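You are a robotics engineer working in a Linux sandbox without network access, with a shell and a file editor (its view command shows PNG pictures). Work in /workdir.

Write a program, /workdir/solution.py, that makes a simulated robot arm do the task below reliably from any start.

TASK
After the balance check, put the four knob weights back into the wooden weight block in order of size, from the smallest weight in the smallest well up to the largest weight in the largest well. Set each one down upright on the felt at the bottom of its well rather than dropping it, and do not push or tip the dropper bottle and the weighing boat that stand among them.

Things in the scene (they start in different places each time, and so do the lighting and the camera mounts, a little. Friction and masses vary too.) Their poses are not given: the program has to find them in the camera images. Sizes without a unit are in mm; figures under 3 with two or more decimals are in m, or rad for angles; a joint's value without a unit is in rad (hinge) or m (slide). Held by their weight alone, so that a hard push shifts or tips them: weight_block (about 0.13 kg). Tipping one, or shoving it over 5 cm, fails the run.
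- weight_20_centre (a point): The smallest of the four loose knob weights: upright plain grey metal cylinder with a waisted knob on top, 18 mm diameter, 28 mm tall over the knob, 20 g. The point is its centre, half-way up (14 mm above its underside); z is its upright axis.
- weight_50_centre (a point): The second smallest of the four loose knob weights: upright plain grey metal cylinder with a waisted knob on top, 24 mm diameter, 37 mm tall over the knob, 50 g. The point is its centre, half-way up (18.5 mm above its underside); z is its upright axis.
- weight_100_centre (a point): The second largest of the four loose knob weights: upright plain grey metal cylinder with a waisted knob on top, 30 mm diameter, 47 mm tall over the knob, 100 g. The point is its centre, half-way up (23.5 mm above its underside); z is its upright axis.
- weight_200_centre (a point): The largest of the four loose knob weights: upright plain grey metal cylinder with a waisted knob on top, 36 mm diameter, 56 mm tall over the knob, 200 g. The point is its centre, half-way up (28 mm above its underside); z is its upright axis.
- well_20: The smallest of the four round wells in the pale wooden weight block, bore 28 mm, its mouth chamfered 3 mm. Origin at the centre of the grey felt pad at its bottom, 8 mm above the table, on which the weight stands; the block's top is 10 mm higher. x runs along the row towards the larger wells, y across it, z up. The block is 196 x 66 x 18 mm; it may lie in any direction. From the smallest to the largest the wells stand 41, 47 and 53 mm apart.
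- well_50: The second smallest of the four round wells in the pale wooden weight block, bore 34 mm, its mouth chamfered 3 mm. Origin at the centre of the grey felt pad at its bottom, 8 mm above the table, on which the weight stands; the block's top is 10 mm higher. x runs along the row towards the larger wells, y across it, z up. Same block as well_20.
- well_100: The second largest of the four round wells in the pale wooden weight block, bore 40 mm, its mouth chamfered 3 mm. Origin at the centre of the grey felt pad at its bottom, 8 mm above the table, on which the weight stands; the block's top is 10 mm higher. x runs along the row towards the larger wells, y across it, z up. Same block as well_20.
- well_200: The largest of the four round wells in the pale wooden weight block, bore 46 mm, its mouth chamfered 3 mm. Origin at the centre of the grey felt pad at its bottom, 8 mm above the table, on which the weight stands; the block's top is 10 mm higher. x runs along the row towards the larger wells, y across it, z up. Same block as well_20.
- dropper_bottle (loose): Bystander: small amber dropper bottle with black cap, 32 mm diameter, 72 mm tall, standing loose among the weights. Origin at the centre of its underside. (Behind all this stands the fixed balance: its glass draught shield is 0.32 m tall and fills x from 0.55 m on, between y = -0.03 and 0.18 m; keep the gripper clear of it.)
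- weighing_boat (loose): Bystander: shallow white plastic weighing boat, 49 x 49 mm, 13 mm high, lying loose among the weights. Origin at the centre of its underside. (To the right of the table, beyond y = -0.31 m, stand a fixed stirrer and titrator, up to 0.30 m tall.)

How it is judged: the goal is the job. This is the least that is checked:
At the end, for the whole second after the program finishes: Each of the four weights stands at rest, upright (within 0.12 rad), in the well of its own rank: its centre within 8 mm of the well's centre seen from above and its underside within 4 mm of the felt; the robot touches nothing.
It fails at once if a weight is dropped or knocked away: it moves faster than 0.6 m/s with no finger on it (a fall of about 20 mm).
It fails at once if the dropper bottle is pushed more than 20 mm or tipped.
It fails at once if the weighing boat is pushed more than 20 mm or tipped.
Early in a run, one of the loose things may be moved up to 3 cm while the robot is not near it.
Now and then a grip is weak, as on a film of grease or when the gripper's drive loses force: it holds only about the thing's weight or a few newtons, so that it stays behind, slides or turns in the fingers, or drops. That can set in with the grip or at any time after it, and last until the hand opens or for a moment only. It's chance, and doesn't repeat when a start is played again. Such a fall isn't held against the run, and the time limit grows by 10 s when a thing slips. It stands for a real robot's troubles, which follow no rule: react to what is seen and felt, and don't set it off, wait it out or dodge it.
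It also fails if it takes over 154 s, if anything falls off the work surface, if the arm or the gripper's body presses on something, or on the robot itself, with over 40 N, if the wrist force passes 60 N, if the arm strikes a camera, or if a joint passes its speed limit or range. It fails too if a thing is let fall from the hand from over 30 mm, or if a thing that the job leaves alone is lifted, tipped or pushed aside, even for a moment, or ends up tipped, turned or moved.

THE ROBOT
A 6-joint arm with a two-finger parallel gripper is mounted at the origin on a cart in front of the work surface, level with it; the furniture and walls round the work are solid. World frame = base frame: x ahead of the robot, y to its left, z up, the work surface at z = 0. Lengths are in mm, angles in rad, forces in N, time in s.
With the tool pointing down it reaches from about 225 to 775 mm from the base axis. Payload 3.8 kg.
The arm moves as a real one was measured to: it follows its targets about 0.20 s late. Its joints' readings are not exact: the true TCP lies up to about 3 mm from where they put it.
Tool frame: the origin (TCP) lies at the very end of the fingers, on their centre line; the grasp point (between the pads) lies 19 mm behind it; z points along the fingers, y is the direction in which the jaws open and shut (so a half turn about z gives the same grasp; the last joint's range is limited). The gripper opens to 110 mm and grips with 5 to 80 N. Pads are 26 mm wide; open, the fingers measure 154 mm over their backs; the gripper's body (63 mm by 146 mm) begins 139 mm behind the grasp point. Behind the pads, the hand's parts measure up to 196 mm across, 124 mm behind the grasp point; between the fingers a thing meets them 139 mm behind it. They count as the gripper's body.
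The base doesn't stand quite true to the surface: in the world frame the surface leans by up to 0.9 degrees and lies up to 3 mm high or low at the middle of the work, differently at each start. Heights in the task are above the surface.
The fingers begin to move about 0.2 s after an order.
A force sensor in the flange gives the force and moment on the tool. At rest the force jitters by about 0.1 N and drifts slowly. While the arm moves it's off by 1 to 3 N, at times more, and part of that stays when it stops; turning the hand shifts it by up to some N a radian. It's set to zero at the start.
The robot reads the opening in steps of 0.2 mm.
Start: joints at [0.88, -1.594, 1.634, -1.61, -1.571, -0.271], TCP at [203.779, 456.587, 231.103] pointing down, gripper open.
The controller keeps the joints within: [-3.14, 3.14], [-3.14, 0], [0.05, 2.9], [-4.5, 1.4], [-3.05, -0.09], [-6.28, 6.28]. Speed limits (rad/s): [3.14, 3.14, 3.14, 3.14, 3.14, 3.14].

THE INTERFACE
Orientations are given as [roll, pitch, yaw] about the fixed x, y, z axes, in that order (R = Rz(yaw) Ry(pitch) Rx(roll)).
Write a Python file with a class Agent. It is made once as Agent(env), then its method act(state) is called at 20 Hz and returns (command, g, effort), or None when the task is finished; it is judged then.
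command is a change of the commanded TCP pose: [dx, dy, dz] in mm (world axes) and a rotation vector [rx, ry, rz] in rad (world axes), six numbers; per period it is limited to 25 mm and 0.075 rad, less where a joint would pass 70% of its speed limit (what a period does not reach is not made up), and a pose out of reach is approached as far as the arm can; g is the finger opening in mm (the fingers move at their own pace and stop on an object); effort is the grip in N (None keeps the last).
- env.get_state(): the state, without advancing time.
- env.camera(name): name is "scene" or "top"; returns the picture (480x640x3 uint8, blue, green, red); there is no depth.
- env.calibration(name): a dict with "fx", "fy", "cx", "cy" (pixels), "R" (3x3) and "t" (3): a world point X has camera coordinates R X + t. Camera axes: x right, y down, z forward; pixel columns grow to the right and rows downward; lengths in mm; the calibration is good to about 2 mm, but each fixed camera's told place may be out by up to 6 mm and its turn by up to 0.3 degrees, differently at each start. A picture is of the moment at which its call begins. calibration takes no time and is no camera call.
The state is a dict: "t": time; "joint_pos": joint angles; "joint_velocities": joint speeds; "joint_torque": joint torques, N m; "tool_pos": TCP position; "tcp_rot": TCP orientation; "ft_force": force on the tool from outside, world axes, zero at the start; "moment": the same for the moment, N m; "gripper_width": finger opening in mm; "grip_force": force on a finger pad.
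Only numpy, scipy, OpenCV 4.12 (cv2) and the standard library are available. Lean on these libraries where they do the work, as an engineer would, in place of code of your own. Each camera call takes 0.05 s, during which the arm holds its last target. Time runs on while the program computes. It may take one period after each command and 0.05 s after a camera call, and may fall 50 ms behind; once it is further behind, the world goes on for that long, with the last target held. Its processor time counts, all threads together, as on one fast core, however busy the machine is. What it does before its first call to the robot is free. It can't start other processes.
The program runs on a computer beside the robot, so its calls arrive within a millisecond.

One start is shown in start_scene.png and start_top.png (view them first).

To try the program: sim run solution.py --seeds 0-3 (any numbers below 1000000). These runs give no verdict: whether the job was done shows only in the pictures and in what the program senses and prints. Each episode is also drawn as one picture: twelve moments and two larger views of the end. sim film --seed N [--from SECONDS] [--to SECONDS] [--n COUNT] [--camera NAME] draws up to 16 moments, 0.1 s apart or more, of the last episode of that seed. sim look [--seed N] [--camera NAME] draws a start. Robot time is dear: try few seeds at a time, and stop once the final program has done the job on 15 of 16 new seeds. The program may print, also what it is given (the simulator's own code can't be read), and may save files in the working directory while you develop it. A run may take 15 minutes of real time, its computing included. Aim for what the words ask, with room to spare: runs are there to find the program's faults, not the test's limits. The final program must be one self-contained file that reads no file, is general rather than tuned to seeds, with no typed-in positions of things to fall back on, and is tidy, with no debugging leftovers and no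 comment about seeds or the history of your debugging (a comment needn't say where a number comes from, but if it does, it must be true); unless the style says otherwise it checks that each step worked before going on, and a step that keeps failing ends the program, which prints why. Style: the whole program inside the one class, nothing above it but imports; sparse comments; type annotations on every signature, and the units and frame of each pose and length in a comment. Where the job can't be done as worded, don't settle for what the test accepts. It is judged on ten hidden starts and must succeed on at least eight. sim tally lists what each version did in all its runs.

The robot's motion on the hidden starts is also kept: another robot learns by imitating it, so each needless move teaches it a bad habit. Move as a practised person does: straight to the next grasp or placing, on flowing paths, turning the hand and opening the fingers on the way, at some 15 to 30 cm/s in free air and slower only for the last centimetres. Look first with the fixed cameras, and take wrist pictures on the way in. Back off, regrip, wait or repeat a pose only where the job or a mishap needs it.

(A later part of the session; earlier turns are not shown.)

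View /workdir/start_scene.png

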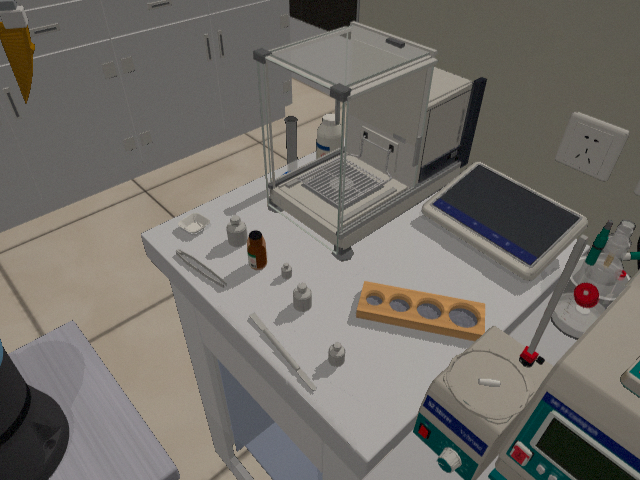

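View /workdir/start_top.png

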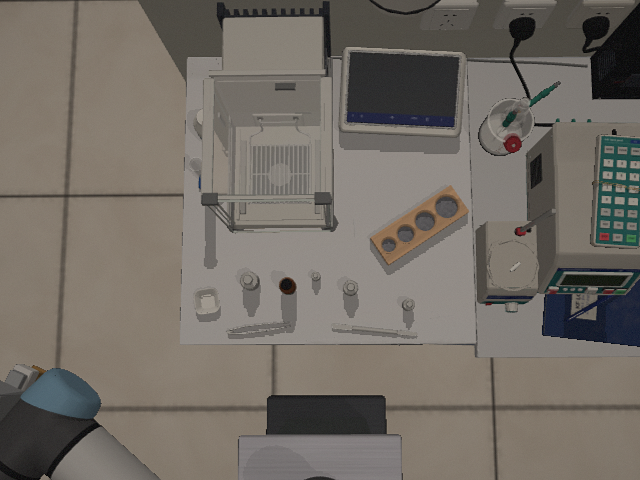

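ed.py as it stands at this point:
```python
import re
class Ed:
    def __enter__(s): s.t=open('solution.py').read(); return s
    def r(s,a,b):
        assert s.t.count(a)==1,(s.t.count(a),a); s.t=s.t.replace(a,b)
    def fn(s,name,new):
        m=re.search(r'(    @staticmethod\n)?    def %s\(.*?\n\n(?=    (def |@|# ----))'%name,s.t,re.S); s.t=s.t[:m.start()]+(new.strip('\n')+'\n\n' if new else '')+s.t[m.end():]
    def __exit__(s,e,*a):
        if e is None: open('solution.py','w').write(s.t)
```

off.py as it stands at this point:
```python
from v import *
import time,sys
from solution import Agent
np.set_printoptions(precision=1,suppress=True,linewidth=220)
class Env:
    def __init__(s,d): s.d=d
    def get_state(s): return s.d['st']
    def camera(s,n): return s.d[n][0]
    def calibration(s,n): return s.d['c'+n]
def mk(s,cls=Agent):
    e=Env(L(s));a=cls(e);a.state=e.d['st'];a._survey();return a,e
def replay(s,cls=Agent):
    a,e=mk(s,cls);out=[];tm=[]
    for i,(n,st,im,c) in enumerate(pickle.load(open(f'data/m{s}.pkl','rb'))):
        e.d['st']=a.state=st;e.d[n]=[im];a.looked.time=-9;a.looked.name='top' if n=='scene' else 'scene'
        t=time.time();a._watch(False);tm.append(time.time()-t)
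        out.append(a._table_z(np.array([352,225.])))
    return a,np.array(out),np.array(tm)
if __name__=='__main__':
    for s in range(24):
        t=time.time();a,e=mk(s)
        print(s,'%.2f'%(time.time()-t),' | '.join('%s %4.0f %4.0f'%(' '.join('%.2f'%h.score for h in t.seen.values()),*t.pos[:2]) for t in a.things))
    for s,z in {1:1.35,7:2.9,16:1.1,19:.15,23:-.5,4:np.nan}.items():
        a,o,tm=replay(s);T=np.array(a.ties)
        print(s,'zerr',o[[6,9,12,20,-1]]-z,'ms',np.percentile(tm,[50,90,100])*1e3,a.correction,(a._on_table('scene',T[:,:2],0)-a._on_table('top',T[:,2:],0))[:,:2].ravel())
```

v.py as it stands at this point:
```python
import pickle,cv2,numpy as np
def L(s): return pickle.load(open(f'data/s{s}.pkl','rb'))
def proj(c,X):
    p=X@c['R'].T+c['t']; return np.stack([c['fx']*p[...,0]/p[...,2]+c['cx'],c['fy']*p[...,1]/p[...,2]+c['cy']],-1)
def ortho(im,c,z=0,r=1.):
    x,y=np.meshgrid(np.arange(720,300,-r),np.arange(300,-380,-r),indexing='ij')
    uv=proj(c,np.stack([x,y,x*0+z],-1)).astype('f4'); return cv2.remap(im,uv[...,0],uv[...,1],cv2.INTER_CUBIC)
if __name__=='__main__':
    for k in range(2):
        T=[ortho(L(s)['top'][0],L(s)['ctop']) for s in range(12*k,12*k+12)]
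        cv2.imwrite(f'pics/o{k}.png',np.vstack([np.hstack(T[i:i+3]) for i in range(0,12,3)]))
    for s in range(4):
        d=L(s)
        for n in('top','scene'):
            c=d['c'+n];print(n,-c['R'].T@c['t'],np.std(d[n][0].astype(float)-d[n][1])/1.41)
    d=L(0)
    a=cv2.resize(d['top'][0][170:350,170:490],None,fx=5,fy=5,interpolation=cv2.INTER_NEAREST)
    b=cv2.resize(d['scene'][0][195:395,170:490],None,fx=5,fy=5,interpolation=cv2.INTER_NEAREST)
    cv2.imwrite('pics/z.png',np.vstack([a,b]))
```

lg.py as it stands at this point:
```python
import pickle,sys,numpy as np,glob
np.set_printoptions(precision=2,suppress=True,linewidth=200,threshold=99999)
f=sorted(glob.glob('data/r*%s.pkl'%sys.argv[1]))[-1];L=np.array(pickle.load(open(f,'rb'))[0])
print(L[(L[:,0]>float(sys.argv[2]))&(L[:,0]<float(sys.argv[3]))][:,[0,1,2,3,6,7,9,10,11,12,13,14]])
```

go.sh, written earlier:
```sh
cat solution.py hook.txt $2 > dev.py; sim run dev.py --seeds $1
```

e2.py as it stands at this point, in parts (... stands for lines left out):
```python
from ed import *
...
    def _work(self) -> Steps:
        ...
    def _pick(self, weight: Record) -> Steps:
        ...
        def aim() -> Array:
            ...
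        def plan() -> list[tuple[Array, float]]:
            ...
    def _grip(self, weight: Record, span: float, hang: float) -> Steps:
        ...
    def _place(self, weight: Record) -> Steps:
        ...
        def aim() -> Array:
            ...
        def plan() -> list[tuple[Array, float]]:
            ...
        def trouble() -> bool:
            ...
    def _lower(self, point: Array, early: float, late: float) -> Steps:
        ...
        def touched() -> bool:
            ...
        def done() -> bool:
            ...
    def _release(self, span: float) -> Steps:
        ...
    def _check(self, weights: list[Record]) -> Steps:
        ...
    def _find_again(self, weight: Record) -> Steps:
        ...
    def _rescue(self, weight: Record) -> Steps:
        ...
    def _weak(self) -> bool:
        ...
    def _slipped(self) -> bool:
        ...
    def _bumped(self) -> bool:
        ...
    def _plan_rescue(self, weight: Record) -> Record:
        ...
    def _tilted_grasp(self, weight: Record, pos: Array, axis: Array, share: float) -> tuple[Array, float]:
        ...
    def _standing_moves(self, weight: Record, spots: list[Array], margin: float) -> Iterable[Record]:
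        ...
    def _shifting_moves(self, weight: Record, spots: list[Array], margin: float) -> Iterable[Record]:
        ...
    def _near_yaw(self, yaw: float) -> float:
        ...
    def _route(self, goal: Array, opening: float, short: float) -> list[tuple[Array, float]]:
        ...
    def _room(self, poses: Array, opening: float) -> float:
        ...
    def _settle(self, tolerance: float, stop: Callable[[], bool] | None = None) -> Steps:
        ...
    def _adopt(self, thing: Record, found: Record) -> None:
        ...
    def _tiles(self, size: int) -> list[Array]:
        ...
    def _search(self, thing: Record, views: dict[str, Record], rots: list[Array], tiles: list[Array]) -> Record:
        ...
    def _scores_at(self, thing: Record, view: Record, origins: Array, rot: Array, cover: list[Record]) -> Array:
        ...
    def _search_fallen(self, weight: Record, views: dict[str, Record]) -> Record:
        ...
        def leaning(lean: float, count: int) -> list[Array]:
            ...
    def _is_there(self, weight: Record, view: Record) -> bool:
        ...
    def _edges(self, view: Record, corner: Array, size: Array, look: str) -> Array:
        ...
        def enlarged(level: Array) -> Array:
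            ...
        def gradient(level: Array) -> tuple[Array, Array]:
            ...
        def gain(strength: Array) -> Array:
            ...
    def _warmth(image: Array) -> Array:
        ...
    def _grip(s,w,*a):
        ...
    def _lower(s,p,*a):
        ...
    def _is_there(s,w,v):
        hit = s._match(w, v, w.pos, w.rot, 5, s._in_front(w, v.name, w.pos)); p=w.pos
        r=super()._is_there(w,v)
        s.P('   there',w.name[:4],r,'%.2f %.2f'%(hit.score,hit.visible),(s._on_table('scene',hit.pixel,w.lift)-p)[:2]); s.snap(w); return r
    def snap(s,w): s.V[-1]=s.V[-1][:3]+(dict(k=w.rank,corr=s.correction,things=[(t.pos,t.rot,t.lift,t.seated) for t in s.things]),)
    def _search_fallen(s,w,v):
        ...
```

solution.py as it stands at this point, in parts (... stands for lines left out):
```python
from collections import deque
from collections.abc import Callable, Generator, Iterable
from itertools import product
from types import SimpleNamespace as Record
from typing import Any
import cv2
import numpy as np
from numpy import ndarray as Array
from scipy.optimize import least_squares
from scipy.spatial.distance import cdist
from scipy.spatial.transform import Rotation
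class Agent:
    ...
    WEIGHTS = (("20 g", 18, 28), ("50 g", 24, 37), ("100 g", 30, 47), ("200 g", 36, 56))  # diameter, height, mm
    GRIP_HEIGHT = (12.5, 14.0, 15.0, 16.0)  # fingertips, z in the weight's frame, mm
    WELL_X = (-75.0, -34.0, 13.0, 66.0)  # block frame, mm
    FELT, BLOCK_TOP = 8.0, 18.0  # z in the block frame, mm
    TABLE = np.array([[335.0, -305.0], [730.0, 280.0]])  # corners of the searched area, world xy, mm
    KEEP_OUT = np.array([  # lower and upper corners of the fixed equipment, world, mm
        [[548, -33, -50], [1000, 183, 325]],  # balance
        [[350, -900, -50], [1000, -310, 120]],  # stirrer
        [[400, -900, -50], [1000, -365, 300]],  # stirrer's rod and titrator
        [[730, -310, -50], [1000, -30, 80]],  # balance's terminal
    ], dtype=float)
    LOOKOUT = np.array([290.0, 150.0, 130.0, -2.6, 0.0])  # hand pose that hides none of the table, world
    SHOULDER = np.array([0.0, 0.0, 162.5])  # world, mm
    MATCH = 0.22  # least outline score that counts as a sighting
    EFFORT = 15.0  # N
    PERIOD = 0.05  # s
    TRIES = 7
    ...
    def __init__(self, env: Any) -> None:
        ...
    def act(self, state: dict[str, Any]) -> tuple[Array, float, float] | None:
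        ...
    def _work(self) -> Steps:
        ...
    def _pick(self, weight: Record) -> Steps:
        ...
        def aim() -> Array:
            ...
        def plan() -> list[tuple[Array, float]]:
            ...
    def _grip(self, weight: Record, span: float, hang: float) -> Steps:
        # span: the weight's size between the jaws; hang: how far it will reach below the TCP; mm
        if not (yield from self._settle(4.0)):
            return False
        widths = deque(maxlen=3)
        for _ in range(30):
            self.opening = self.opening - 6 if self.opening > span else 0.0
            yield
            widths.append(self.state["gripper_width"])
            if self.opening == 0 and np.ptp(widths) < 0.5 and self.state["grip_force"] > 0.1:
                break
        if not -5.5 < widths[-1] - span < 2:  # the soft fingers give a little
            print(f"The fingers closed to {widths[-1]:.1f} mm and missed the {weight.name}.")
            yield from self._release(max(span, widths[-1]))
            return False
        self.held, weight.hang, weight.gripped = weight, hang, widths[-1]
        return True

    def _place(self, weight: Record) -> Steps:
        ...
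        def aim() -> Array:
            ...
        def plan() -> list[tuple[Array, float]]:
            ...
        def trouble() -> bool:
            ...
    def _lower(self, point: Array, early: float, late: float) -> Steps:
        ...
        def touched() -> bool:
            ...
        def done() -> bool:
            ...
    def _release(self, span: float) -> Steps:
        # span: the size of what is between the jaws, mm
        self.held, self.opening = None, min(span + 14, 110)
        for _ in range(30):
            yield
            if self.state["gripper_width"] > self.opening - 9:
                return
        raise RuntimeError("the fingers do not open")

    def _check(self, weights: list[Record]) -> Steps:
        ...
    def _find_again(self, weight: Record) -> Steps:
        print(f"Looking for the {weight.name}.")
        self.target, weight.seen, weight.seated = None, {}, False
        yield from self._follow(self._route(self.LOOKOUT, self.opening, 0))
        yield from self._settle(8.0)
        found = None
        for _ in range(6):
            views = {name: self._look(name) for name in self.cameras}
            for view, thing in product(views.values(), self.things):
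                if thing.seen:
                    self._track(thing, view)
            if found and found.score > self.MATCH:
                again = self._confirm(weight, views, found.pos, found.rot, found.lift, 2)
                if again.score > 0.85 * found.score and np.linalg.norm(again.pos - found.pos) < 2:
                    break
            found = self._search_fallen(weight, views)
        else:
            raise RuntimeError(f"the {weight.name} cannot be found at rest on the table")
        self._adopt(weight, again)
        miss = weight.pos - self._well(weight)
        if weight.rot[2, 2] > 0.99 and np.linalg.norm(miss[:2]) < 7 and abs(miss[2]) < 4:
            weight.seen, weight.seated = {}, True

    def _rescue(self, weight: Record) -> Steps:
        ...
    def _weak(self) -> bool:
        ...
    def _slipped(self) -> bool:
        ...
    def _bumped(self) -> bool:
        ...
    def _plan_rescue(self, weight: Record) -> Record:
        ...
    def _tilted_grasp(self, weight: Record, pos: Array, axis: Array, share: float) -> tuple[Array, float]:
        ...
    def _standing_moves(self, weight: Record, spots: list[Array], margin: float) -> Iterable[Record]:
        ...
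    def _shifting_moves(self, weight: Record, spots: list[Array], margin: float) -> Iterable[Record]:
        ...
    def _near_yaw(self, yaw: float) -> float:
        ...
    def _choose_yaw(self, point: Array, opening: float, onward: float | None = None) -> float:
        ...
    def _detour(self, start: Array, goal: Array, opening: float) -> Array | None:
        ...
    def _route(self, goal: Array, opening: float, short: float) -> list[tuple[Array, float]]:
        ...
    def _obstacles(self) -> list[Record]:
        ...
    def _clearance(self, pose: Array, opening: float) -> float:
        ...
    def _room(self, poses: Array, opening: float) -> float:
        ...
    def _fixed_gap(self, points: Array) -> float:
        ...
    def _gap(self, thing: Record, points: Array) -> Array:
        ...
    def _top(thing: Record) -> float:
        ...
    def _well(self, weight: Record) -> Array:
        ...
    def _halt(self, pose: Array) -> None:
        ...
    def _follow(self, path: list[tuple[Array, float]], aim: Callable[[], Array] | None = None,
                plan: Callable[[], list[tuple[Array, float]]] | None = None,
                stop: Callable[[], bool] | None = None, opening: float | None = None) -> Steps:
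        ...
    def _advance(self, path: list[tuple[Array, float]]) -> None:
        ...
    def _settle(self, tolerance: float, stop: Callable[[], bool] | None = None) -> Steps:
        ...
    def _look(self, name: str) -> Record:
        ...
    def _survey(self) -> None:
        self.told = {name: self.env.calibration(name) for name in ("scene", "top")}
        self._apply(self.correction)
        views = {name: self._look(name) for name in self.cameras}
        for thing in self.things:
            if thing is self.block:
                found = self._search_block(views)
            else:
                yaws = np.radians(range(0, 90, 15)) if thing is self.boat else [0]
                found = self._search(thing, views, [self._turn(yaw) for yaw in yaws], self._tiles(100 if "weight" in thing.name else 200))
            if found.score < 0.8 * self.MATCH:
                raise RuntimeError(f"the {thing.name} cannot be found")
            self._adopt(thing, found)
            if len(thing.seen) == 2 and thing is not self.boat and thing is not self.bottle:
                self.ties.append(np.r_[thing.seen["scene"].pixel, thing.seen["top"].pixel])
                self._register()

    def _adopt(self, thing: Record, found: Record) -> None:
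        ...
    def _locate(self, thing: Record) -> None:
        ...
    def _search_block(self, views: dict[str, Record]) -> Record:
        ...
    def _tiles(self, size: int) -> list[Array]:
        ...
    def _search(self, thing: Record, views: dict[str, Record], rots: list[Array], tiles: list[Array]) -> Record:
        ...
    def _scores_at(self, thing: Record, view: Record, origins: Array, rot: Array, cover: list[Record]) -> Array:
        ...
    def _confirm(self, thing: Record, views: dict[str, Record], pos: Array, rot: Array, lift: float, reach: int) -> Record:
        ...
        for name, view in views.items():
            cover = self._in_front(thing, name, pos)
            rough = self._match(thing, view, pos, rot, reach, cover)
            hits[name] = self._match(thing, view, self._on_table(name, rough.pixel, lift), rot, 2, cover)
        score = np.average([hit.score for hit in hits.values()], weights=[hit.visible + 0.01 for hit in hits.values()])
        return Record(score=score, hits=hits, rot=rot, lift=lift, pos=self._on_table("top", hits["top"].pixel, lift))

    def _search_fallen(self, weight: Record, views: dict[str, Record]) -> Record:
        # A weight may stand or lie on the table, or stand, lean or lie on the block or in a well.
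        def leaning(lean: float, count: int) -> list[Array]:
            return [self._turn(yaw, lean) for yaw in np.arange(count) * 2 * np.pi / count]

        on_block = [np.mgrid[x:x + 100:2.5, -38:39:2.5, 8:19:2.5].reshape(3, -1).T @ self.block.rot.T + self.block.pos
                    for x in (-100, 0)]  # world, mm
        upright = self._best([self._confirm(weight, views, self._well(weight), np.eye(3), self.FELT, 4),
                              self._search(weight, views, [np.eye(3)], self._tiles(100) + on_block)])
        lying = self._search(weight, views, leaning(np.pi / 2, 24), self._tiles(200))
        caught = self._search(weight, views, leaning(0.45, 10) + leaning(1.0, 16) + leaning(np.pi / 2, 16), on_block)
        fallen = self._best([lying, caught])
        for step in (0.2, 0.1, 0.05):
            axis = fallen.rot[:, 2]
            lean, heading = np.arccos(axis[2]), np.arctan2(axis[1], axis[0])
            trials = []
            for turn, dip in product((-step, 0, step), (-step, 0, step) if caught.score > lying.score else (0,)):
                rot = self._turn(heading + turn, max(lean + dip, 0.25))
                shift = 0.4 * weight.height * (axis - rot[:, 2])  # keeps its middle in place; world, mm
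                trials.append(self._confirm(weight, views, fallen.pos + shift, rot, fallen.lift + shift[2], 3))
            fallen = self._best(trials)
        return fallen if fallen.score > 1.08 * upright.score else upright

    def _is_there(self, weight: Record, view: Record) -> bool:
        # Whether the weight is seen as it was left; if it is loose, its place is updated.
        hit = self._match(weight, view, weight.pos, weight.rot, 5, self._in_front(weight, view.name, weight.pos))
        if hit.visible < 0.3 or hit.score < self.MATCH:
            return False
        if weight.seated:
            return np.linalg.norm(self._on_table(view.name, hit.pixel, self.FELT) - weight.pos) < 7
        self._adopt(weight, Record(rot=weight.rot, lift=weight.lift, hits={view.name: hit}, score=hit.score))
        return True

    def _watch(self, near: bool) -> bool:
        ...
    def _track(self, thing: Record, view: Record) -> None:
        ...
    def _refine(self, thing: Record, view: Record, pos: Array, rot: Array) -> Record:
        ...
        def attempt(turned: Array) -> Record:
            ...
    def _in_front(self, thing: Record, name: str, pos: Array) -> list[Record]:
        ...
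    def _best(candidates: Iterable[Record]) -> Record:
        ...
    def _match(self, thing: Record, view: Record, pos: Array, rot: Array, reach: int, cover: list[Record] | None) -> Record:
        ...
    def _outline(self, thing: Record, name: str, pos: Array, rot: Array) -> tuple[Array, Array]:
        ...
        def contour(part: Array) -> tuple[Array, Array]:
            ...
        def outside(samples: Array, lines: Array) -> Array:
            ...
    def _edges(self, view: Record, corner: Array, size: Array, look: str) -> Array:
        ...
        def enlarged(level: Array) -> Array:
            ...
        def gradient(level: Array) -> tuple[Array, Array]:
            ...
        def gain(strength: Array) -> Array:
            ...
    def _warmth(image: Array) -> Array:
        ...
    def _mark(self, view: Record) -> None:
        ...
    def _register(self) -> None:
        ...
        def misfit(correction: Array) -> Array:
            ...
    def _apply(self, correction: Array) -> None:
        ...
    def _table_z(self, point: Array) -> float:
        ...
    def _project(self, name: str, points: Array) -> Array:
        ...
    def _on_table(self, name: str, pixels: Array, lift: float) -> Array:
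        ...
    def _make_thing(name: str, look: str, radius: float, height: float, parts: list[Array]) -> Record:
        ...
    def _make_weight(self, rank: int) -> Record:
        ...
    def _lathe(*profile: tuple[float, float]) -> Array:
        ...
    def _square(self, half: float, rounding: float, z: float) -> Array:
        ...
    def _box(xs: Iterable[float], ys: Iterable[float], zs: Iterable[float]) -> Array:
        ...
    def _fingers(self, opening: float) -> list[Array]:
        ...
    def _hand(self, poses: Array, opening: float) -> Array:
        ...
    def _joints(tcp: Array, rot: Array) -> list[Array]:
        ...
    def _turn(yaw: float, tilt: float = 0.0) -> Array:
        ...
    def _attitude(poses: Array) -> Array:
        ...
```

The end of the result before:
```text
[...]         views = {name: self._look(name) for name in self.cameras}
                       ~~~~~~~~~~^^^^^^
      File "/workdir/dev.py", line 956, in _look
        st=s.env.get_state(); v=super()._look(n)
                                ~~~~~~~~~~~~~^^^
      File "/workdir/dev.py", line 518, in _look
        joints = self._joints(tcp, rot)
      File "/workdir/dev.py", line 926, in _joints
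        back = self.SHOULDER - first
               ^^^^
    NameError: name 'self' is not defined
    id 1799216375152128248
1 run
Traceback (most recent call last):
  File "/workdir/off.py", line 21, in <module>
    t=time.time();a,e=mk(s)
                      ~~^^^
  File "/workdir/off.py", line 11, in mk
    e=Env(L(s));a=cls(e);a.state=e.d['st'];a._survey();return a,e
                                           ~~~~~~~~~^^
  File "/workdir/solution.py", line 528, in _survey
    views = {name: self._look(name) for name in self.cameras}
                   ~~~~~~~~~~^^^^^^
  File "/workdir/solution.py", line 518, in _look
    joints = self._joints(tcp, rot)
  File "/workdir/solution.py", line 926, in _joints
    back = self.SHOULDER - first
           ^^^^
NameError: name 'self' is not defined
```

```bash
cd /workdir; python3 - <<'E'
from ed import *
with Ed() as e:
    e.r("    @staticmethod\n    def _joints(tcp","    def _joints(self, tcp")
E
export OPENBLAS_NUM_THREADS=1; set -o pipefail; python3 off.py | cut -c1-170 && sh go.sh 0 && sh go.sh 20
```

```text
0 1.98 0.70 0.76  592 -211 | 0.49 0.54  473    1 | 0.46 0.47  443   62 | 0.45 0.51  429  -78 | 0.40 0.41  422  225 | 0.40 0.39  407 -179 | 0.42 0.39  463  154
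1 2.10 0.75 0.74  585 -194 | 0.44 0.57  460    1 | 0.43 0.51  433   77 | 0.46 0.40  413 -169 | 0.46 0.50  412  215 | 0.33 0.48  460  137 | 0.44 0.36  439  -73
2 1.90 0.73 0.77  574 -207 | 0.46 0.57  433  -67 | 0.42 0.49  402 -164 | 0.37 0.40  417  223 | 0.34 0.30  457  151 | 0.47 0.55  471    6 | 0.34  434   76
3 2.03 0.74 0.77  568 -211 | 0.44 0.53  462  135 | 0.45 0.52  433   70 | 0.50 0.47  410 -175 | 0.48 0.46  461    2 | 0.45 0.45  425  -62 | 0.41 0.46  408  212
4 1.87 0.77 0.77  597 -205 | 0.53 0.57  401 -174 | 0.47 0.50  461  146 | 0.45 0.46  468    8 | 0.47 0.41  434  -61 | 0.31 0.31  411  212 | 0.43 0.30  430   76
5 1.96 0.79 0.71  595 -200 | 0.48 0.56  435   79 | 0.42 0.46  408 -169 | 0.42 0.47  408  211 | 0.42 0.39  463   -2 | 0.35 0.30  435  -77 | 0.31 0.32  453  154
6 2.03 0.75 0.74  590 -207 | 0.49 0.56  413 -173 | 0.49 0.46  461   -3 | 0.49 0.45  440  -76 | 0.48 0.43  430   82 | 0.38 0.33  464  139 | 0.42 0.31  424  220
7 1.92 0.80 0.78  589 -197 | 0.56 0.54  411  223 | 0.52 0.51  429  -78 | 0.49 0.50  430   68 | 0.51 0.44  396 -175 | 0.46 0.33  464  144 | 0.44 0.38  472    5
8 1.93 0.78 0.77  582 -196 | 0.50 0.61  466    3 | 0.48 0.44  458  145 | 0.45 0.44  434   65 | 0.45 0.40  425  214 | 0.35 0.32  445  -78 | 0.46 0.33  401 -182
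9 1.82 0.81 0.77  599 -208 | 0.51 0.57  412 -164 | 0.49 0.48  419  226 | 0.50 0.45  453  145 | 0.47 0.41  428   79 | 0.48 0.49  431  -63 | 0.43 0.33  463    6
10 1.89 0.79 0.76  604 -209 | 0.47 0.55  461    8 | 0.45 0.50  417  211 | 0.45 0.43  461  157 | 0.45 0.40  406 -176 | 0.25 0.49  437   78 | 0.45 0.40  432  -61
11 1.97 0.73 0.74  563 -206 | 0.48 0.53  459  144 | 0.44 0.46  396 -174 | 0.43 0.44  436  -77 | 0.42 0.40  431   64 | 0.52 0.54  401  220 | 0.29  460   -2
12 2.00 0.74 0.76  575 -195 | 0.48 0.56  467  154 | 0.50 0.47  438  -60 | 0.49 0.50  414  211 | 0.50 0.44  430   66 | 0.46 0.42  397 -166 | 0.45 0.32  465    9
13 1.89 0.80 0.76  601 -197 | 0.48 0.56  410 -163 | 0.50 0.51  432  -63 | 0.46 0.50  410  227 | 0.50 0.44  430   72 | 0.41 0.41  466   -6 | 0.45 0.42  468  157
14 1.93 0.72 0.76  598 -202 | 0.45 0.55  407 -178 | 0.45 0.53  457  153 | 0.44 0.49  433  -57 | 0.41 0.44  436   81 | 0.34 0.51  461    9 | 0.36 0.39  415  222
15 1.92 0.73 0.71  591 -200 | 0.47 0.55  436   79 | 0.49 0.46  462   -7 | 0.41 0.46  459  153 | 0.47 0.43  431  -64 | 0.29 0.35  406 -171 | 0.45 0.39  415  207
16 1.90 0.81 0.77  588 -206 | 0.50 0.58  454  153 | 0.49 0.51  431   75 | 0.53 0.45  418  206 | 0.48 0.41  469   -6 | 0.42 0.45  399 -177 | 0.44 0.32  444  -74
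17 2.03 0.74 0.68  596 -210 | 0.48 0.52  427   83 | 0.41 0.49  409  216 | 0.41 0.45  462  138 | 0.44 0.41  410 -167 | 0.45 0.51  427  -70 | 0.36 0.34  464    4
18 1.99 0.76 0.71  583 -200 | 0.52 0.55  425  217 | 0.47 0.53  413 -182 | 0.46 0.46  431  -67 | 0.46 0.42  471    4 | 0.47 0.51  443   78 | 0.42 0.41  462  138
19 1.94 0.76 0.74  580 -193 | 0.52 0.56  455  158 | 0.49 0.48  407 -171 | 0.42 0.46  409  223 | 0.47 0.50  431   75 | 0.30 0.40  460    1 | 0.45 0.41  426  -74
20 1.99 0.72 0.70  578 -209 | 0.49 0.55  413  205 | 0.33 0.38  431   57 | 0.33 0.31  408 -177 | 0.28 0.33  463  141 | 0.41 0.49  470  -13 | 0.36  435  -71
21 1.98 0.72 0.76  601 -201 | 0.54 0.57  465   -2 | 0.49 0.52  472  153 | 0.52 0.43  438  -64 | 0.50 0.44  447   68 | 0.43 0.56  404 -172 | 0.44 0.42  421  230
22 1.98 0.71 0.79  577 -210 | 0.47 0.59  406 -174 | 0.48 0.47  433   69 | 0.47 0.43  413  227 | 0.47 0.41  432  -74 | 0.37 0.44  450  148 | 0.39 0.39  462   -6
23 2.05 0.73 0.75  593 -203 | 0.52 0.54  464  145 | 0.41 0.40  418  222 | 0.48 0.33  427  -67 | 0.42 0.24  466    3 | 0.42 0.45  411 -186 | 0.35 0.34  428   69
1 zerr [0.2 0.6 0.4 0.6 1.2] ms [28.3 40.1 47.7] [ 0.1  0.3  0.8 -0.3  0.3  0.4  0.5 -0.5 -0.4  2.2 -1.8  0.3 -0.7  0.1  0.8] [-0.  -0.1 -1.4  0.2  0.2  0.5 -1.2  0.9  0.
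7 zerr [-0.8 -2.  -1.6 -1.7 -1. ] ms [28.6 37.3 43.9] [-0.2  0.   1.9  0.8 -0.2  0.7  1.9  0.3 -1.5  2.3 -0.5 -0.4  0.4  0.5  0.8] [ 0.1 -0.   0.3  1.3 -1.4  0.9 -1.7 -1.
16 zerr [-1.3 -0.1  0.3  0.5  1.2] ms [29.1 42.5 59.1] [ 0.5  0.6  1.5 -0.2 -0.8  1.   1.   1.6 -0.7  2.4 -0.7 -0.7  0.1 -1.1  2.2] [ 0.2  0.  -0.5  1.5 -1.5 -0.1 -0.7  0
19 zerr [ 0.3  0.7 -0.2 -0.2 -0.8] ms [30.8 42.5 50.1] [-0.6 -0.4  0.1  1.5 -0.7  0.1  1.3  0.  -1.3  0.7 -2.7  0.6  0.2  0.1 -0.3] [-0.   0.1  0.9  0.6 -0.4  0.7 -0.9  0
23 zerr [-0.6 -0.4 -0.2 -0.   0.8] ms [30.3 36.6 58.5] [ 0.5  0.2  1.4  1.3  0.2  0.2  0.4  0.9  0.8  0.8  0.  -0.2  0.6 -1.6  1.8] [ 0.3  0.  -1.7  0.7 -0.5 -0.  -0.3  1
4 zerr [nan nan nan nan nan] ms [21.2 35.4 38.7] [-0.1 -0.5  0.1  1.2  0.  -0.2 -0.2  0.6  0.9  1.6 -1.3  1.5  0.1 -0.5  2.1] [ 0.3 -0.1 -0.3  0.3  0.3  2.1 -1.4  0.8 -2.
seed 0: ran (31.43 s, 1.63 s of it while the program computed)
  peaks (forces smoothed over 0.04 s; joint_speed as a share of its limit): {'wrist_N': 10.82, 'joint_speed': 0.25}
  printed:
    id 1799216453002447071
    0.00 survey bloc 0.70 [ 592. -211.] bott 0.49 [473.   1.] 200  0.46 [443.  62.] 100  0.45 [429. -78.] 50 g 0.40 [422. 225.] boat 0.40 [ 407. -179.] 20 g 0.39 [463. 154.]
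    4.63 grip 20 g [460.3 152.8  15.3  -2.5   0. ] w15.2 2/1.0 t298:0.39/1.0 s218:0.42/1.0 t141:0.27/1.0 s72:0.36/1.0
    4.93 moved block scene [ 9.6 13.1  0.1] -0.00 0.76 1.00 hand 378
    7.73    down True dz -1.7 [ 592.7 -122.2   18.6   -2.2    0. ]
    11.28 grip 50 g [420.7 224.3  18.9  -2.2   0. ] w21.5 /1.0 s385:0.40/1.0 t320:0.40/1.0 s224:0.15/0.2 s107:0.39/0.8
    14.88    down True dz -1.5 [ 596.4 -162.8   20.9   -1.8    0. ]
    17.53 grip 100  [428.  -77.2  18.7  -1.8   0. ] w27.7  t190:0.50/1.0 s191:0.45/1.0 s106:0.46/1.0
    The grip on the 100 g weight is slipping.
    18.63    down True dz -0.1 [428.  -77.2  18.2  -1.8   0. ]
    19.53 grip 100  [428.1 -77.2  18.8  -1.8   0. ] w27.5  s15:0.22/0.6
    21.93    down True dz -0.6 [ 600.8 -209.5   23.2   -1.9    0. ]
    25.33 grip 200  [441.4  61.5  20.3  -1.8   0. ] w33.9 7/1.0 s317:0.47/1.0 t251:0.47/1.0 s147:0.47/1.0 s68:0.48/1.0
    28.78    down True dz -1.4 [ 605.8 -262.2   23.6   -1.8    0. ]
    29.93    there 20 g True 0.48 1.00 [ 0.2 -0.2]
    29.93    there 50 g True 0.46 1.00 [-1.2 -1. ]
    29.93    there 100  True 0.37 1.00 [-1.5 -0.5]
    29.93    there 200  True 0.38 1.00 [-1.7 -0.4]
    All four weights stand in their wells.
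seed 0 drawn, picture: /workdir/pics/film_42_0.png
1 run
seed 20: ran (27.97 s, 1.92 s of it while the program computed)
  peaks (forces smoothed over 0.04 s; joint_speed as a share of its limit): {'wrist_N': 13.86, 'joint_speed': 0.26}
  printed:
    id 1799216498768376475
    0.00 survey bloc 0.69 [ 578. -209.] bott 0.49 [413. 205.] 200  0.33 [431.  57.] 100  0.30 [ 408. -177.] 50 g 0.28 [464. 141.] boat 0.41 [470. -13.] 20 g 0.36 [435. -71.]
    5.52 grip 20 g [435.7 -68.5  13.3  -1.9   0. ] w15.2 6/1.0 t297:0.17/1.0 s217:0.36/1.0 t139:0.17/1.0 s68:0.36/1.0
    5.52 moved 50 g weight top [-18.9  -8.2  -0. ] 0.00 0.35 1.00 hand 204
    7.92    down True dz 0.2 [ 588.8 -280.    21.8   -1.6    0. ]
    11.42 grip 50 g [444.8 135.   14.7  -1.7   0. ] w21.5 /1.0 s436:0.25/1.0 t338:0.35/1.0 s216:0.29/1.0 s104:0.28/0.6
    14.67    down True dz 1.2 [ 581.9 -239.2   24.1   -1.8    0. ]
    17.27 grip 100  [ 408.4 -173.1   18.1   -2.     0. ] w27.7  t187:0.32/1.0 s188:0.33/1.0 s100:0.33/1.0
    19.42    down True dz 0.1 [ 574.6 -192.8   25.1   -1.9    0. ]
    22.62 grip 200  [431.8  60.2  17.3  -1.9   0. ] w34.0 8/1.0 s295:0.32/1.0 t218:0.38/1.0 s106:0.30/0.7 s48:0.32/1.0
    25.32    down True dz -0.0 [ 566.6 -140.4   26.    -2.     0. ]
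    26.47    there 20 g True 0.45 1.00 [-0.5  0.8]
    26.47    there 50 g True 0.40 1.00 [-1.1  0.2]
    26.47    there 100  True 0.38 1.00 [-0.3  0.5]
    26.47    there 200  True 0.38 1.00 [1.1 2.2]
    All four weights stand in their wells.
seed 20 drawn, picture: /workdir/pics/film_43_20.png
1 run
```

```bash
cd /workdir; python3 - <<'E'
from ed import *
with Ed() as e:
    e.r("""        names = ["top"] if thing is self.boat or thing is self.bottle else list(views)
""","""        both = thing is not self.boat and thing is not self.bottle
""")
    e.r("""                total = sum(self._scores_at(thing, views[name], origins, rot, others) for name in names)
""","""                total = self._scores_at(thing, views["top"], origins, rot, others)
                if both and total.max() > 0.6 * self.MATCH:
                    total += self._scores_at(thing, views["scene"], origins, rot, others)
""")
    e.r("9 - 3 * len(names))","3 if both else 6)")
E
cat > tip.txt <<'E'
    def _work(s):
        s._survey(); s._survey=lambda:None
        k,mode,a=CASE; w=s.target=s.weights[k]
        yield from s._pick(w); g=w.hang
        if mode=='table':
            lean=.92;yaw=s._near_yaw(a);sg=np.sign(np.cos(yaw-a));best=None
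            for x in range(380,560,20):
              for y in range(-240,240,20):
                pos=np.array([x,y,s._table_z(np.array([x,y]))+w.radius*np.sin(lean)]);ax=s._turn(a,lean)[:,2]
                P=np.r_[pos+g*ax,yaw,sg*lean];c=min(s._clearance(P,60)+15,min(s._gap(t,pos+30*ax) for t in s._obstacles())-w.radius)
                if best is None or c>best[0]: best=(c,P,pos)
            P=best[1];s.P('TIP',best[0],best[2],ax)
        else:
            p=s._well(w)+[mode*np.cos(a),mode*np.sin(a),g+10];P=np.r_[p,s._near_yaw(a),0];s.P('RIM',p)
        yield from s._follow(s._route(P,60,20)); yield from s._lower(P[:3],3,8 if mode=='table' else 0); yield from s._release(2*w.radius)
        for _ in range(10): yield
        yield from s._find_again(w)
        s.weights_all=s.weights; s.weights=Only(s.weights,w)
        yield from super()._work()
    def _in_front(s,*a):
        W=s.weights; s.weights=getattr(s,'weights_all',W); r=super()._in_front(*a); s.weights=W; return r
class Only(list):
    def __init__(s,a,w): super().__init__([w])
    def __len__(s): return 4
E
cat > tip.sh <<'E'
(cat solution.py hook.txt tip.txt; echo "CASE=$2") > dev$1.py; sim run dev$1.py --seeds $1 | grep -v survey | cut -c1-170
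E
sh tip.sh 3 "(2,'table',1.6)" > a.txt & sh tip.sh 12 "(0,'table',-0.5)" > b.txt & sh tip.sh 13 "(1,12,0.5)" >c.txt; wait; cat a.txt b.txt c.txt
```

```text
seed 3: ran (35.22 s, 6.77 s of it while the program computed)
  peaks (forces smoothed over 0.04 s; joint_speed as a share of its limit): {'wrist_N': 10.39, 'joint_speed': 0.28}
  printed:
    id 1799216891356072886
    5.52 grip 100  [ 411.3 -174.6   14.8   -2.1    0. ] w27.7 50/1.0 t223:0.47/1.0 s148:0.50/1.0 s84:0.42/1.0 s45:0.34/1.0
    5.52 TIP 60.27678013005363 [500.  220.   11.3] [-0.   0.8  0.6]
    9.26    down True dz 1.4 [499.7 231.9  19.3  -1.5  -0.9]
    Looking for the 100 g weight.
    12.21 moved 20 g weight scene [-20.2   0.2  -0.1] 0.00 0.43 1.00 hand 171
    12.21 fallen [501.3 218.4  14.3] [0. 1. 0.] lift 15.0 ['0.38', '0.52']
    The 100 g weight has fallen over; standing it up.
    21.17    down False dz 0.4 [501.9 234.4   9.8  -1.6  -0.8]
    21.67 grip 100  [501.9 234.4  10.5  -1.6  -0.8] w27.5 
    25.47    down True dz -2.9 [460.  214.5   8.3  -1.6   0.8]
    26.62    there 100  True 0.45 0.93 [-0.8  0.7]
    29.12 grip 100  [459.2 210.7  14.2  -1.6   0. ] w27.7 0.43/1.0 s89:0.45/1.0 s80:0.44/1.0 s71:0.33/1.0 s49:0.39/1.0
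    32.57    down True dz -1.1 [ 562.  -199.2   19.5   -2.2    0. ]
    33.67    there 100  True 0.40 1.00 [0.1 1.2]
    All four weights stand in their wells.
seed 3 drawn, picture: /workdir/pics/film_45_3.png
1 run
seed 12: ran (6.33 s, 1.63 s of it while the program computed)
  peaks (forces smoothed over 0.04 s; joint_speed as a share of its limit): {'wrist_N': 1.55, 'joint_speed': 0.22}
  printed:
    id 1799216891356068006
    3.47 moved 50 g weight scene [20.   8.7 -0.1] 0.00 0.51 1.00 hand 123
    4.92 grip 20 g [466.    9.   12.5  -2.7   0. ] w15.2 2/1.0 s324:0.45/1.0 t246:0.32/1.0 s168:0.44/1.0 t94:0.00/0.0
    4.92 TIP 12.264844790330237 [380.  -20.    7.4] [ 0.7 -0.4  0.6]
    Giving up: there is no clear way past the fixed equipment
seed 12 drawn, picture: /workdir/pics/film_44_12.png
1 run
seed 13: ran (96.7 s, 42.4 s of it while the program computed)
  peaks (forces smoothed over 0.04 s; joint_speed as a share of its limit): {'wrist_N': 3.51, 'joint_speed': 0.28}
  printed:
    id 1799216891356068016
    4.70 grip 50 g [430.3  69.1  15.5  -2.1   0. ] w21.5 3/1.0 s262:0.50/1.0 t184:0.44/1.0 s109:0.50/1.0 t53:0.00/0.0
    4.70 RIM [ 577.4 -195.4   32. ]
    7.45    down False dz 0.4 [ 577.4 -195.4   32.    -2.6    0. ]
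    Looking for the 50 g weight.
    10.35 moved 200 g weight scene [ 14.8 -19.4  -0.1] 0.00 0.52 1.00 hand 304
    10.35 fallen [ 578.1 -196.9   20. ] [-0.8 -0.3  0.4] lift 20.0 ['0.40', '0.45']
    The 50 g weight has fallen over; standing it up.
    18.78    down True dz 1.5 [ 566.4 -201.6   21.6   -2.7    0.6]
    The fingers closed to 42.1 mm and missed the 50 g weight.
    19.33 grip 50 g [ 566.4 -201.6   24.1   -2.7    0.6] w52.5 
    Looking for the 50 g weight.
    21.73 fallen [ 578.  -197.1   20. ] [-0.8 -0.3  0.4] lift 20.0 ['0.36', '0.44']
    The 50 g weight has fallen over; standing it up.
    30.27    down True dz 1.5 [ 566.3 -201.6   21.6   -2.7    0.6]
    The fingers closed to 42.1 mm and missed the 50 g weight.
    30.82 grip 50 g [ 566.3 -201.6   24.1   -2.7    0.6] w52.5 
    Looking for the 50 g weight.
    33.23 fallen [ 577.8 -196.3   20. ] [-0.8 -0.4  0.4] lift 20.0 ['0.38', '0.45']
    The 50 g weight has fallen over; standing it up.
    40.66    down True dz 1.5 [ 566.2 -201.5   21.6   -2.7    0.6]
    The fingers closed to 42.1 mm and missed the 50 g weight.
    41.21 grip 50 g [ 566.2 -201.5   24.1   -2.7    0.6] w52.5 
    Looking for the 50 g weight.
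    43.61 fallen [ 577.9 -196.4   20. ] [-0.8 -0.4  0.4] lift 20.0 ['0.38', '0.45']
    The 50 g weight has fallen over; standing it up.
    51.33    down True dz 1.5 [ 566.7 -201.7   21.6   -2.7    0.6]
    The fingers closed to 42.1 mm and missed the 50 g weight.
    51.88 grip 50 g [ 566.7 -201.7   24.1   -2.7    0.6] w52.5 
    Looking for the 50 g weight.
    54.28 fallen [ 578.2 -196.7   20. ] [-0.8 -0.4  0.4] lift 20.0 ['0.33', '0.45']
    The 50 g weight has fallen over; standing it up.
    62.12    down True dz 1.5 [ 566.7 -201.8   21.6   -2.7    0.6]
    The fingers closed to 42.1 mm and missed the 50 g weight.
    62.67 grip 50 g [ 566.7 -201.8   24.1   -2.7    0.6] w52.5 
    Looking for the 50 g weight.
    65.08 fallen [ 575.  -199.    12.9] [-0.3 -0.2  0.9] lift 12.8 ['0.43', '0.28']
    The 50 g weight has fallen over; standing it up.
    74.44    down False dz 0.4 [ 568.6 -201.6   22.6   -2.6    0.2]
    74.94 grip 50 g [ 568.6 -201.6   23.2   -2.6    0.2] w21.2 
    The grip on the 50 g weight is slipping.
    Looking for the 50 g weight.
    78.19 fallen [ 579.2 -196.9   20. ] [-0.8 -0.4  0.4] lift 20.0 ['0.36', '0.47']
    The 50 g weight has fallen over; standing it up.
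    86.97    down False dz 0.4 [ 568.  -202.7   21.6   -2.6    0.6]
    The fingers closed to 42.1 mm and missed the 50 g weight.
    87.52 grip 50 g [ 568.  -202.7   22.2   -2.6    0.6] w52.3 
    Looking for the 50 g weight.
    89.92 fallen [ 573.2 -198.6    8.1] [0. 0. 1.] lift 8.0 ['0.33', '0.33']
    95.35    there 50 g True 0.32 1.00 [-1.9 -1.3]
    All four weights stand in their wells.
seed 13 drawn, picture: /workdir/pics/film_46_13.png
1 run
```

```bash
cd /workdir; cat > zf.py <<'E'
from v import *
import glob,sys
T=[]
for id in sys.argv[1:]:
    Lg,V,told=pickle.load(open(glob.glob('data/r*%s.pkl'%id)[0],'rb'))
    for i,v in enumerate(V):
        if len(v)>3 and v[0]=='top':
            p=v[3]['things'][0][0]+[0,0,20]
            T.append(np.vstack([cv2.convertScaleAbs(cv2.resize(cv2.getRectSubPix(x[2],(100,80),tuple(proj(told[x[0]],p).round()+.5)),None,fx=5,fy=5,interpolation=2),alpha=1.3) for x in V[i-1:i+1]]))
T=[T[i] for i in (0,4,5,6)] if len(T)>6 else T
cv2.imwrite('pics/z.png',np.hstack(T))
E
python3 zf.py 068016; python3 lg.py 068016 18.5 19.4
```

View /workdir/pics/z.png

```text
[[  18.53  566.34 -201.56   27.     22.64   -2.75   -0.3     0.72   -0.64   42.07    0.     42.  ]
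 [  18.58  566.35 -201.57   25.93   22.17   -2.75   -0.5     0.98   -0.46   42.07    0.     42.  ]
 [  18.63  566.35 -201.57   24.99   21.84   -2.75   -0.16    1.09   -0.34   42.07    0.     42.  ]
 [  18.68  566.35 -201.56   24.16   21.65   -2.75   -0.2     0.71   -0.67   42.07    0.12   42.  ]
 [  18.73  566.39 -201.58   23.5    21.57   -2.75   -0.21    0.73    0.48   42.07    0.57   42.  ]
 [  18.78  566.44 -201.61   23.01   24.11   -2.75   -0.49    0.9     1.51   42.07    1.14   36.  ]
 [  18.83  566.54 -201.61   22.69   24.11   -2.75    0.09    1.14    2.54   42.07    1.64   30.  ]
 [  18.88  566.6  -201.61   22.68   24.11   -2.75    0.22    1.33    2.47   42.07    1.67   24.  ]
 [  18.93  566.57 -201.61   23.02   24.11   -2.75    0.55    1.31    0.9    42.07    1.11    0.  ]
 [  18.98  566.49 -201.61   23.35   24.11   -2.75   -0.46    0.94    0.26   42.07    0.67   56.07]
 [  19.03  566.46 -201.59   23.62   24.11   -2.75    0.21    1.05    0.11   38.3     0.49   56.07]
 [  19.08  566.44 -201.59   23.82   24.11   -2.75   -0.13    0.83   -0.17   33.      0.29   56.07]
 [  19.13  566.42 -201.6    23.94   24.11   -2.75   -0.14    0.94   -0.44   27.36    0.21   56.07]
 [  19.18  566.4  -201.59   24.01   24.11   -2.75   -0.48    0.82   -0.53   21.55   14.96   56.07]
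 [  19.23  566.38 -201.59   24.05   24.11   -2.75    0.02    0.97   -0.39   30.61    0.17   56.07]
 [  19.28  566.4  -201.6    24.1    24.11   -2.75   -0.29    0.65   -0.62   45.66    0.15   56.07]
 [  19.33  566.39 -201.6    24.12   24.42   -2.75   -0.      0.72   -0.35   52.5     0.15   56.07]
 [  19.38  566.39 -201.6    24.13   25.79   -2.75    0.19    0.75   -0.46   54.72    0.15   56.07]]
```

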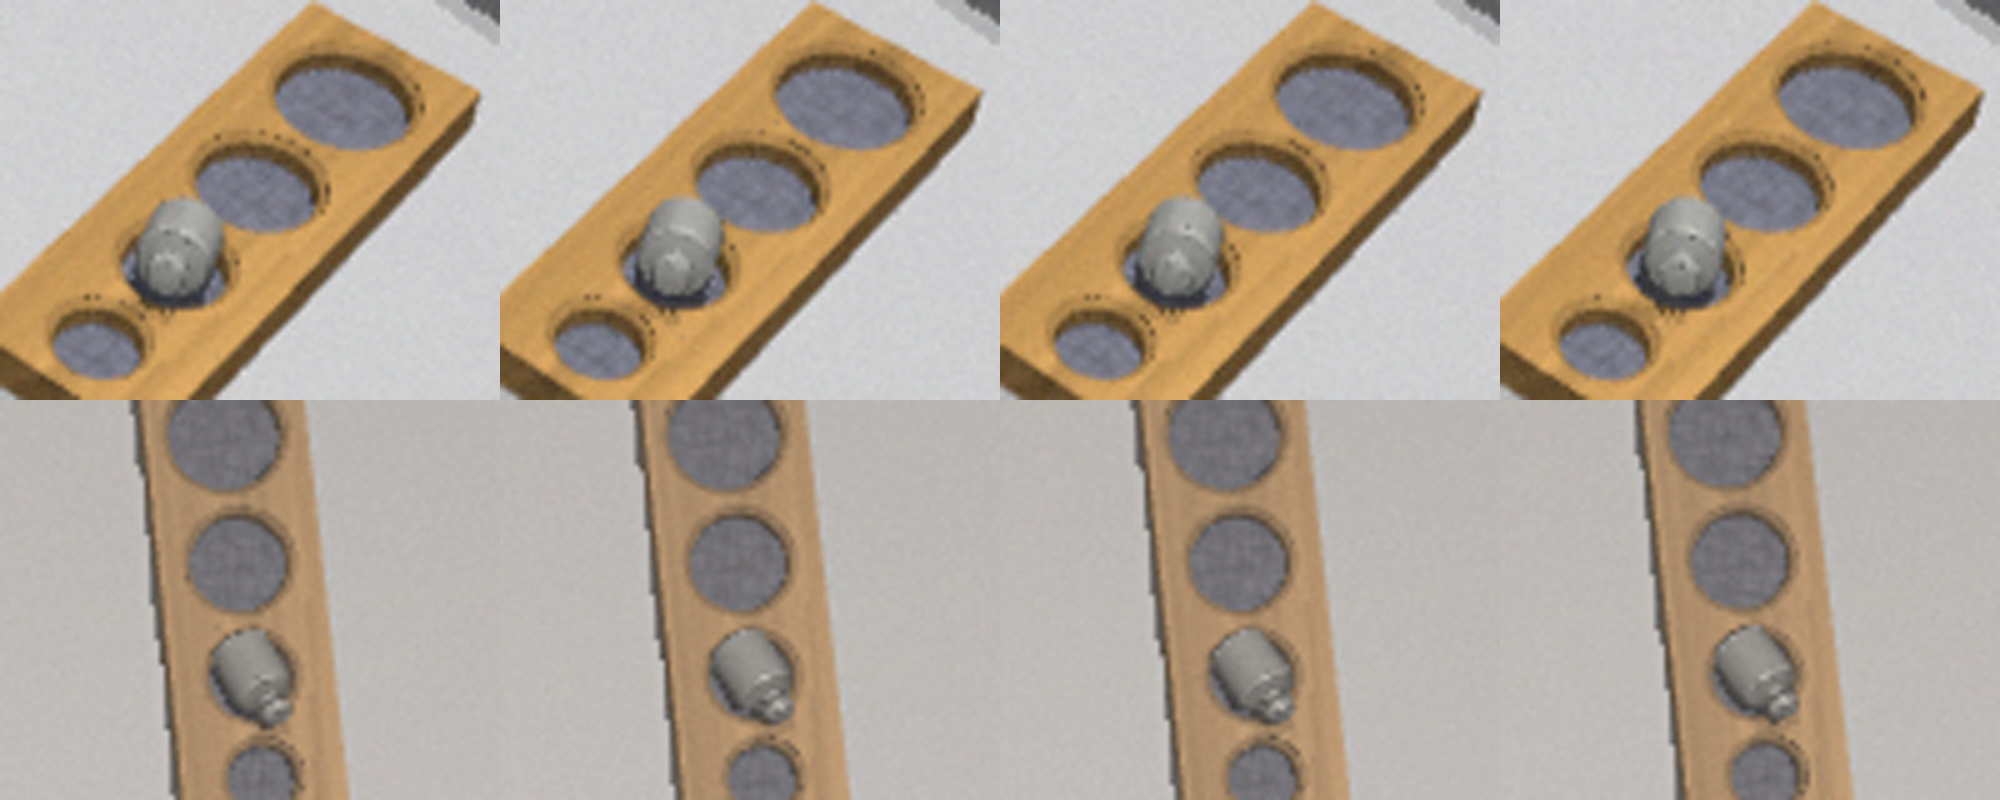

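```bash
cd /workdir; python3 - <<'E'
from ed import *
with Ed() as e:
    e.r("""        for _ in range(30):
            self.opening = self.opening - 6""","""        for tick in range(30):
            self.opening = self.opening - 6""")
    e.r("""if self.opening == 0 and np.ptp(widths) < 0.5 and self.state["grip_force"] > 0.1:""","""if tick > 7 and np.ptp(widths) < 0.5:""")
    e.fn('_search_fallen','''
    def _search_fallen(self, weight: Record, views: dict[str, Record]) -> Record:
        # A weight may stand anywhere, lie on the table, or lean or lie on the block or in a well.
        on_block = [np.mgrid[x:x + 100:2.5, -38:39:2.5, 8:19:2.5].reshape(3, -1).T @ self.block.rot.T + self.block.pos
                    for x in (-100, 0)]  # world, mm
        upright = self._best([self._confirm(weight, views, self._well(weight), np.eye(3), self.FELT, 4),
                              self._search(weight, views, [np.eye(3)], self._tiles(100) + on_block)])
        if upright.score > 0.9 * weight.first_score and upright.lift < 4:
            return upright
        fallen = self._polish(weight, views, self._search(weight, views, self._leaning(np.pi / 2, 20), self._tiles(200)), False)
        if fallen.score < 0.85 * weight.first_score:
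            caught = (self._search(weight, views, self._leaning(lean, count), on_block)
                      for lean, count in ((0.45, 8), (0.85, 12), (1.2, 16), (np.pi / 2, 16)))
            fallen = self._best([fallen, *(self._polish(weight, views, found, True) for found in caught)])
        return fallen if fallen.score > 1.08 * upright.score else upright

    def _polish(self, weight: Record, views: dict[str, Record], found: Record, propped: bool) -> Record:
        # Refines the heading of a fallen weight and, if it may be propped up, its lean.
        for step in (0.18, 0.1, 0.05) if found.score > 0.7 * self.MATCH else ():
            for turn, dip in ((step, 0), (-step, 0), (0, step), (0, -step))[:4 if propped else 2]:
                axis = found.rot[:, 2]
                rot = self._turn(np.arctan2(axis[1], axis[0]) + turn, max(np.arccos(axis[2]) + dip, 0.25))
                shift = 0.4 * weight.height * (axis - rot[:, 2])  # keeps its middle in place; world, mm
                found = self._best([found, self._confirm(weight, views, found.pos + shift, rot, found.lift + shift[2], 3)])
        return found

    def _leaning(self, lean: float, count: int) -> list[Array]:
        return [self._turn(heading, lean) for heading in np.arange(count) * 2 * np.pi / count]
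''')
    e.r("""        hit = self._match(weight, view, weight.pos, weight.rot, 5, self._in_front(weight, view.name, weight.pos))
        if hit.visible < 0.3 or hit.score < self.MATCH:
            return False
""","""        cover = self._in_front(weight, view.name, weight.pos)
        hit = self._match(weight, view, weight.pos, weight.rot, 5, cover)
        middle = weight.pos + 0.4 * weight.height * weight.rot[:, 2]  # world, mm
        rival = self._best(self._match(weight, view, middle - 0.4 * weight.height * rot[:, 2], rot, 5, cover)
                           for rot in self._leaning(0.5, 6) + self._leaning(1.2, 14) if rot[:, 2] @ weight.rot[:, 2] < 0.9)
        if hit.visible < 0.3 or hit.score < max(self.MATCH, 0.95 * rival.score):
            return False
""")
    e.r("""            self._adopt(thing, found)
            if len""","""            self._adopt(thing, found)
            thing.first_score = found.score
            if len""")
s=open('hook.txt').read()
s=s.replace("""        r=super()._is_there(w,v)
""","""        m=w.pos+.4*w.height*w.rot[:,2];rv=[round(float(max(s._match(w,v,m-.4*w.height*R[:,2],R,5,s._in_front(w,v.name,w.pos)).score for R in s._leaning(*a))),2) for a in((.5,6),(1.2,14))]
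        r=super()._is_there(w,v)
""").replace("w.name[:4],r,","w.name[:4],r,rv,")
open('hook.txt','w').write(s)
s=open('tip.txt').read()
s=s.replace("if best is None or c>best[0]: best","if (best is None or c>best[0]) and s._detour(s.lead,P,60) is not None: best")
open('tip.txt','w').write(s)
E
sh tip.sh 3 "(3,'table',-2.0)" > a.txt & sh tip.sh 12 "(0,'table',-0.9)" > b.txt & sh tip.sh 13 "(1,12,0.5)" >c.txt; wait; cat a.txt b.txt c.txt
```

```text
seed 3: stopped at 9.21 s: the arm or the gripper's body pressed on something with over 40 N (9.21 s, 1.6 s of it while the program computed)
  peaks (forces smoothed over 0.04 s; joint_speed as a share of its limit): {'wrist_N': 43.5, 'joint_speed': 0.38}
  printed:
    id 1799217597572884061
    4.88 grip 200  [434.1  70.5  15.3  -2.    0. ] w34.0 1/1.0 s266:0.45/1.0 t189:0.51/1.0 s119:0.48/1.0 t69:0.00/0.0
    4.88 TIP 41.14272236611288 [380.   60.   13.4] [-0.3 -0.7  0.6]
    7.60    down True dz -0.5 [374.7  48.4  20.3  -2.    0.9]
    Looking for the 200 g weight.
seed 3 drawn, picture: /workdir/pics/film_48_3.png
1 run
seed 12: ran (26.41 s, 5.01 s of it while the program computed)
  peaks (forces smoothed over 0.04 s; joint_speed as a share of its limit): {'wrist_N': 7.33, 'joint_speed': 0.3}
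  printed:
    id 1799217597573827512
    3.41 moved 50 g weight scene [20.   8.8 -0.1] 0.00 0.51 1.00 hand 122
    4.86 grip 20 g [466.1   9.2  13.1  -2.7   0. ] w15.2 1/1.0 s324:0.45/1.0 t246:0.32/1.0 s167:0.44/1.0 t94:0.00/0.0
    4.86 TIP 29.766936043346924 [380.   40.    7.3] [ 0.5 -0.6  0.6]
    8.89    down False dz -2.2 [386.2  32.2  10.5  -4.   -0.9]
    Looking for the 20 g weight.
    12.54 fallen [388.3  29.5   9.4] [ 0.6 -0.8  0. ] lift 9.1 ['0.42', '0.36']
    The 20 g weight has fallen over; standing it up.
    19.62    down False dz 0.4 [393.6  21.3   9.5  -4.   -0.8]
    20.12 grip 20 g [393.6  21.3  10.2  -4.   -0.8] w13.7 
    23.88    down True dz -1.8 [400.    0.2   6.8  -4.6   0.8]
    24.98    there 20 g True [0.3, 0.3] 0.44 1.00 [ 1.1 -2.9]
    Giving up: there is no clear way past the fixed equipment
seed 12 drawn, picture: /workdir/pics/film_47_12.png
1 run
seed 13: ran (31.97 s, 6.82 s of it while the program computed)
  peaks (forces smoothed over 0.04 s; joint_speed as a share of its limit): {'wrist_N': 10.28, 'joint_speed': 0.38}
  printed:
    id 1799217597573646572
    4.73 grip 50 g [430.3  69.1  15.7  -2.1   0. ] w21.5 3/1.0 s262:0.50/1.0 t184:0.44/1.0 s109:0.49/1.0 t53:0.00/0.0
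    4.73 RIM [ 577.4 -195.4   32.1]
    7.48    down False dz 0.4 [ 577.4 -195.4   32.1   -2.6    0. ]
    Looking for the 50 g weight.
    10.38 moved 200 g weight scene [ 14.7 -19.4  -0.1] 0.00 0.52 1.00 hand 304
    10.38 fallen [ 578.3 -197.1   18.6] [-0.8 -0.3  0.4] lift 18.4 ['0.42', '0.46']
    The 50 g weight has fallen over; standing it up.
    18.64    down True dz 2.7 [ 567.2 -201.1   20.5   -2.7    0.6]
    19.14 grip 50 g [ 567.2 -201.1   24.    -2.7    0.6] w21.5 
    22.14    down True dz 1.3 [ 516.8 -119.3   10.6   -3.3   -0.6]
    23.19    there 50 g True [0.17, 0.19] 0.34 1.00 [-3.3 -1.4]
    25.87 grip 50 g [ 516.7 -121.4   14.7   -2.9    0. ] w21.5 7/1.0 t101:0.50/0.6 s142:0.43/1.0 s133:0.37/1.0 s78:0.49/0.7
    27.57    down True dz -0.7 [ 566.  -200.9   19.6   -2.9    0. ]
    28.62    there 50 g True [0.3, 0.24] 0.49 1.00 [-0.2 -1.8]
    Giving up: the arm does not reach [ 566. -201.   95.] mm
seed 13 drawn, picture: /workdir/pics/film_49_13.png
1 run
```

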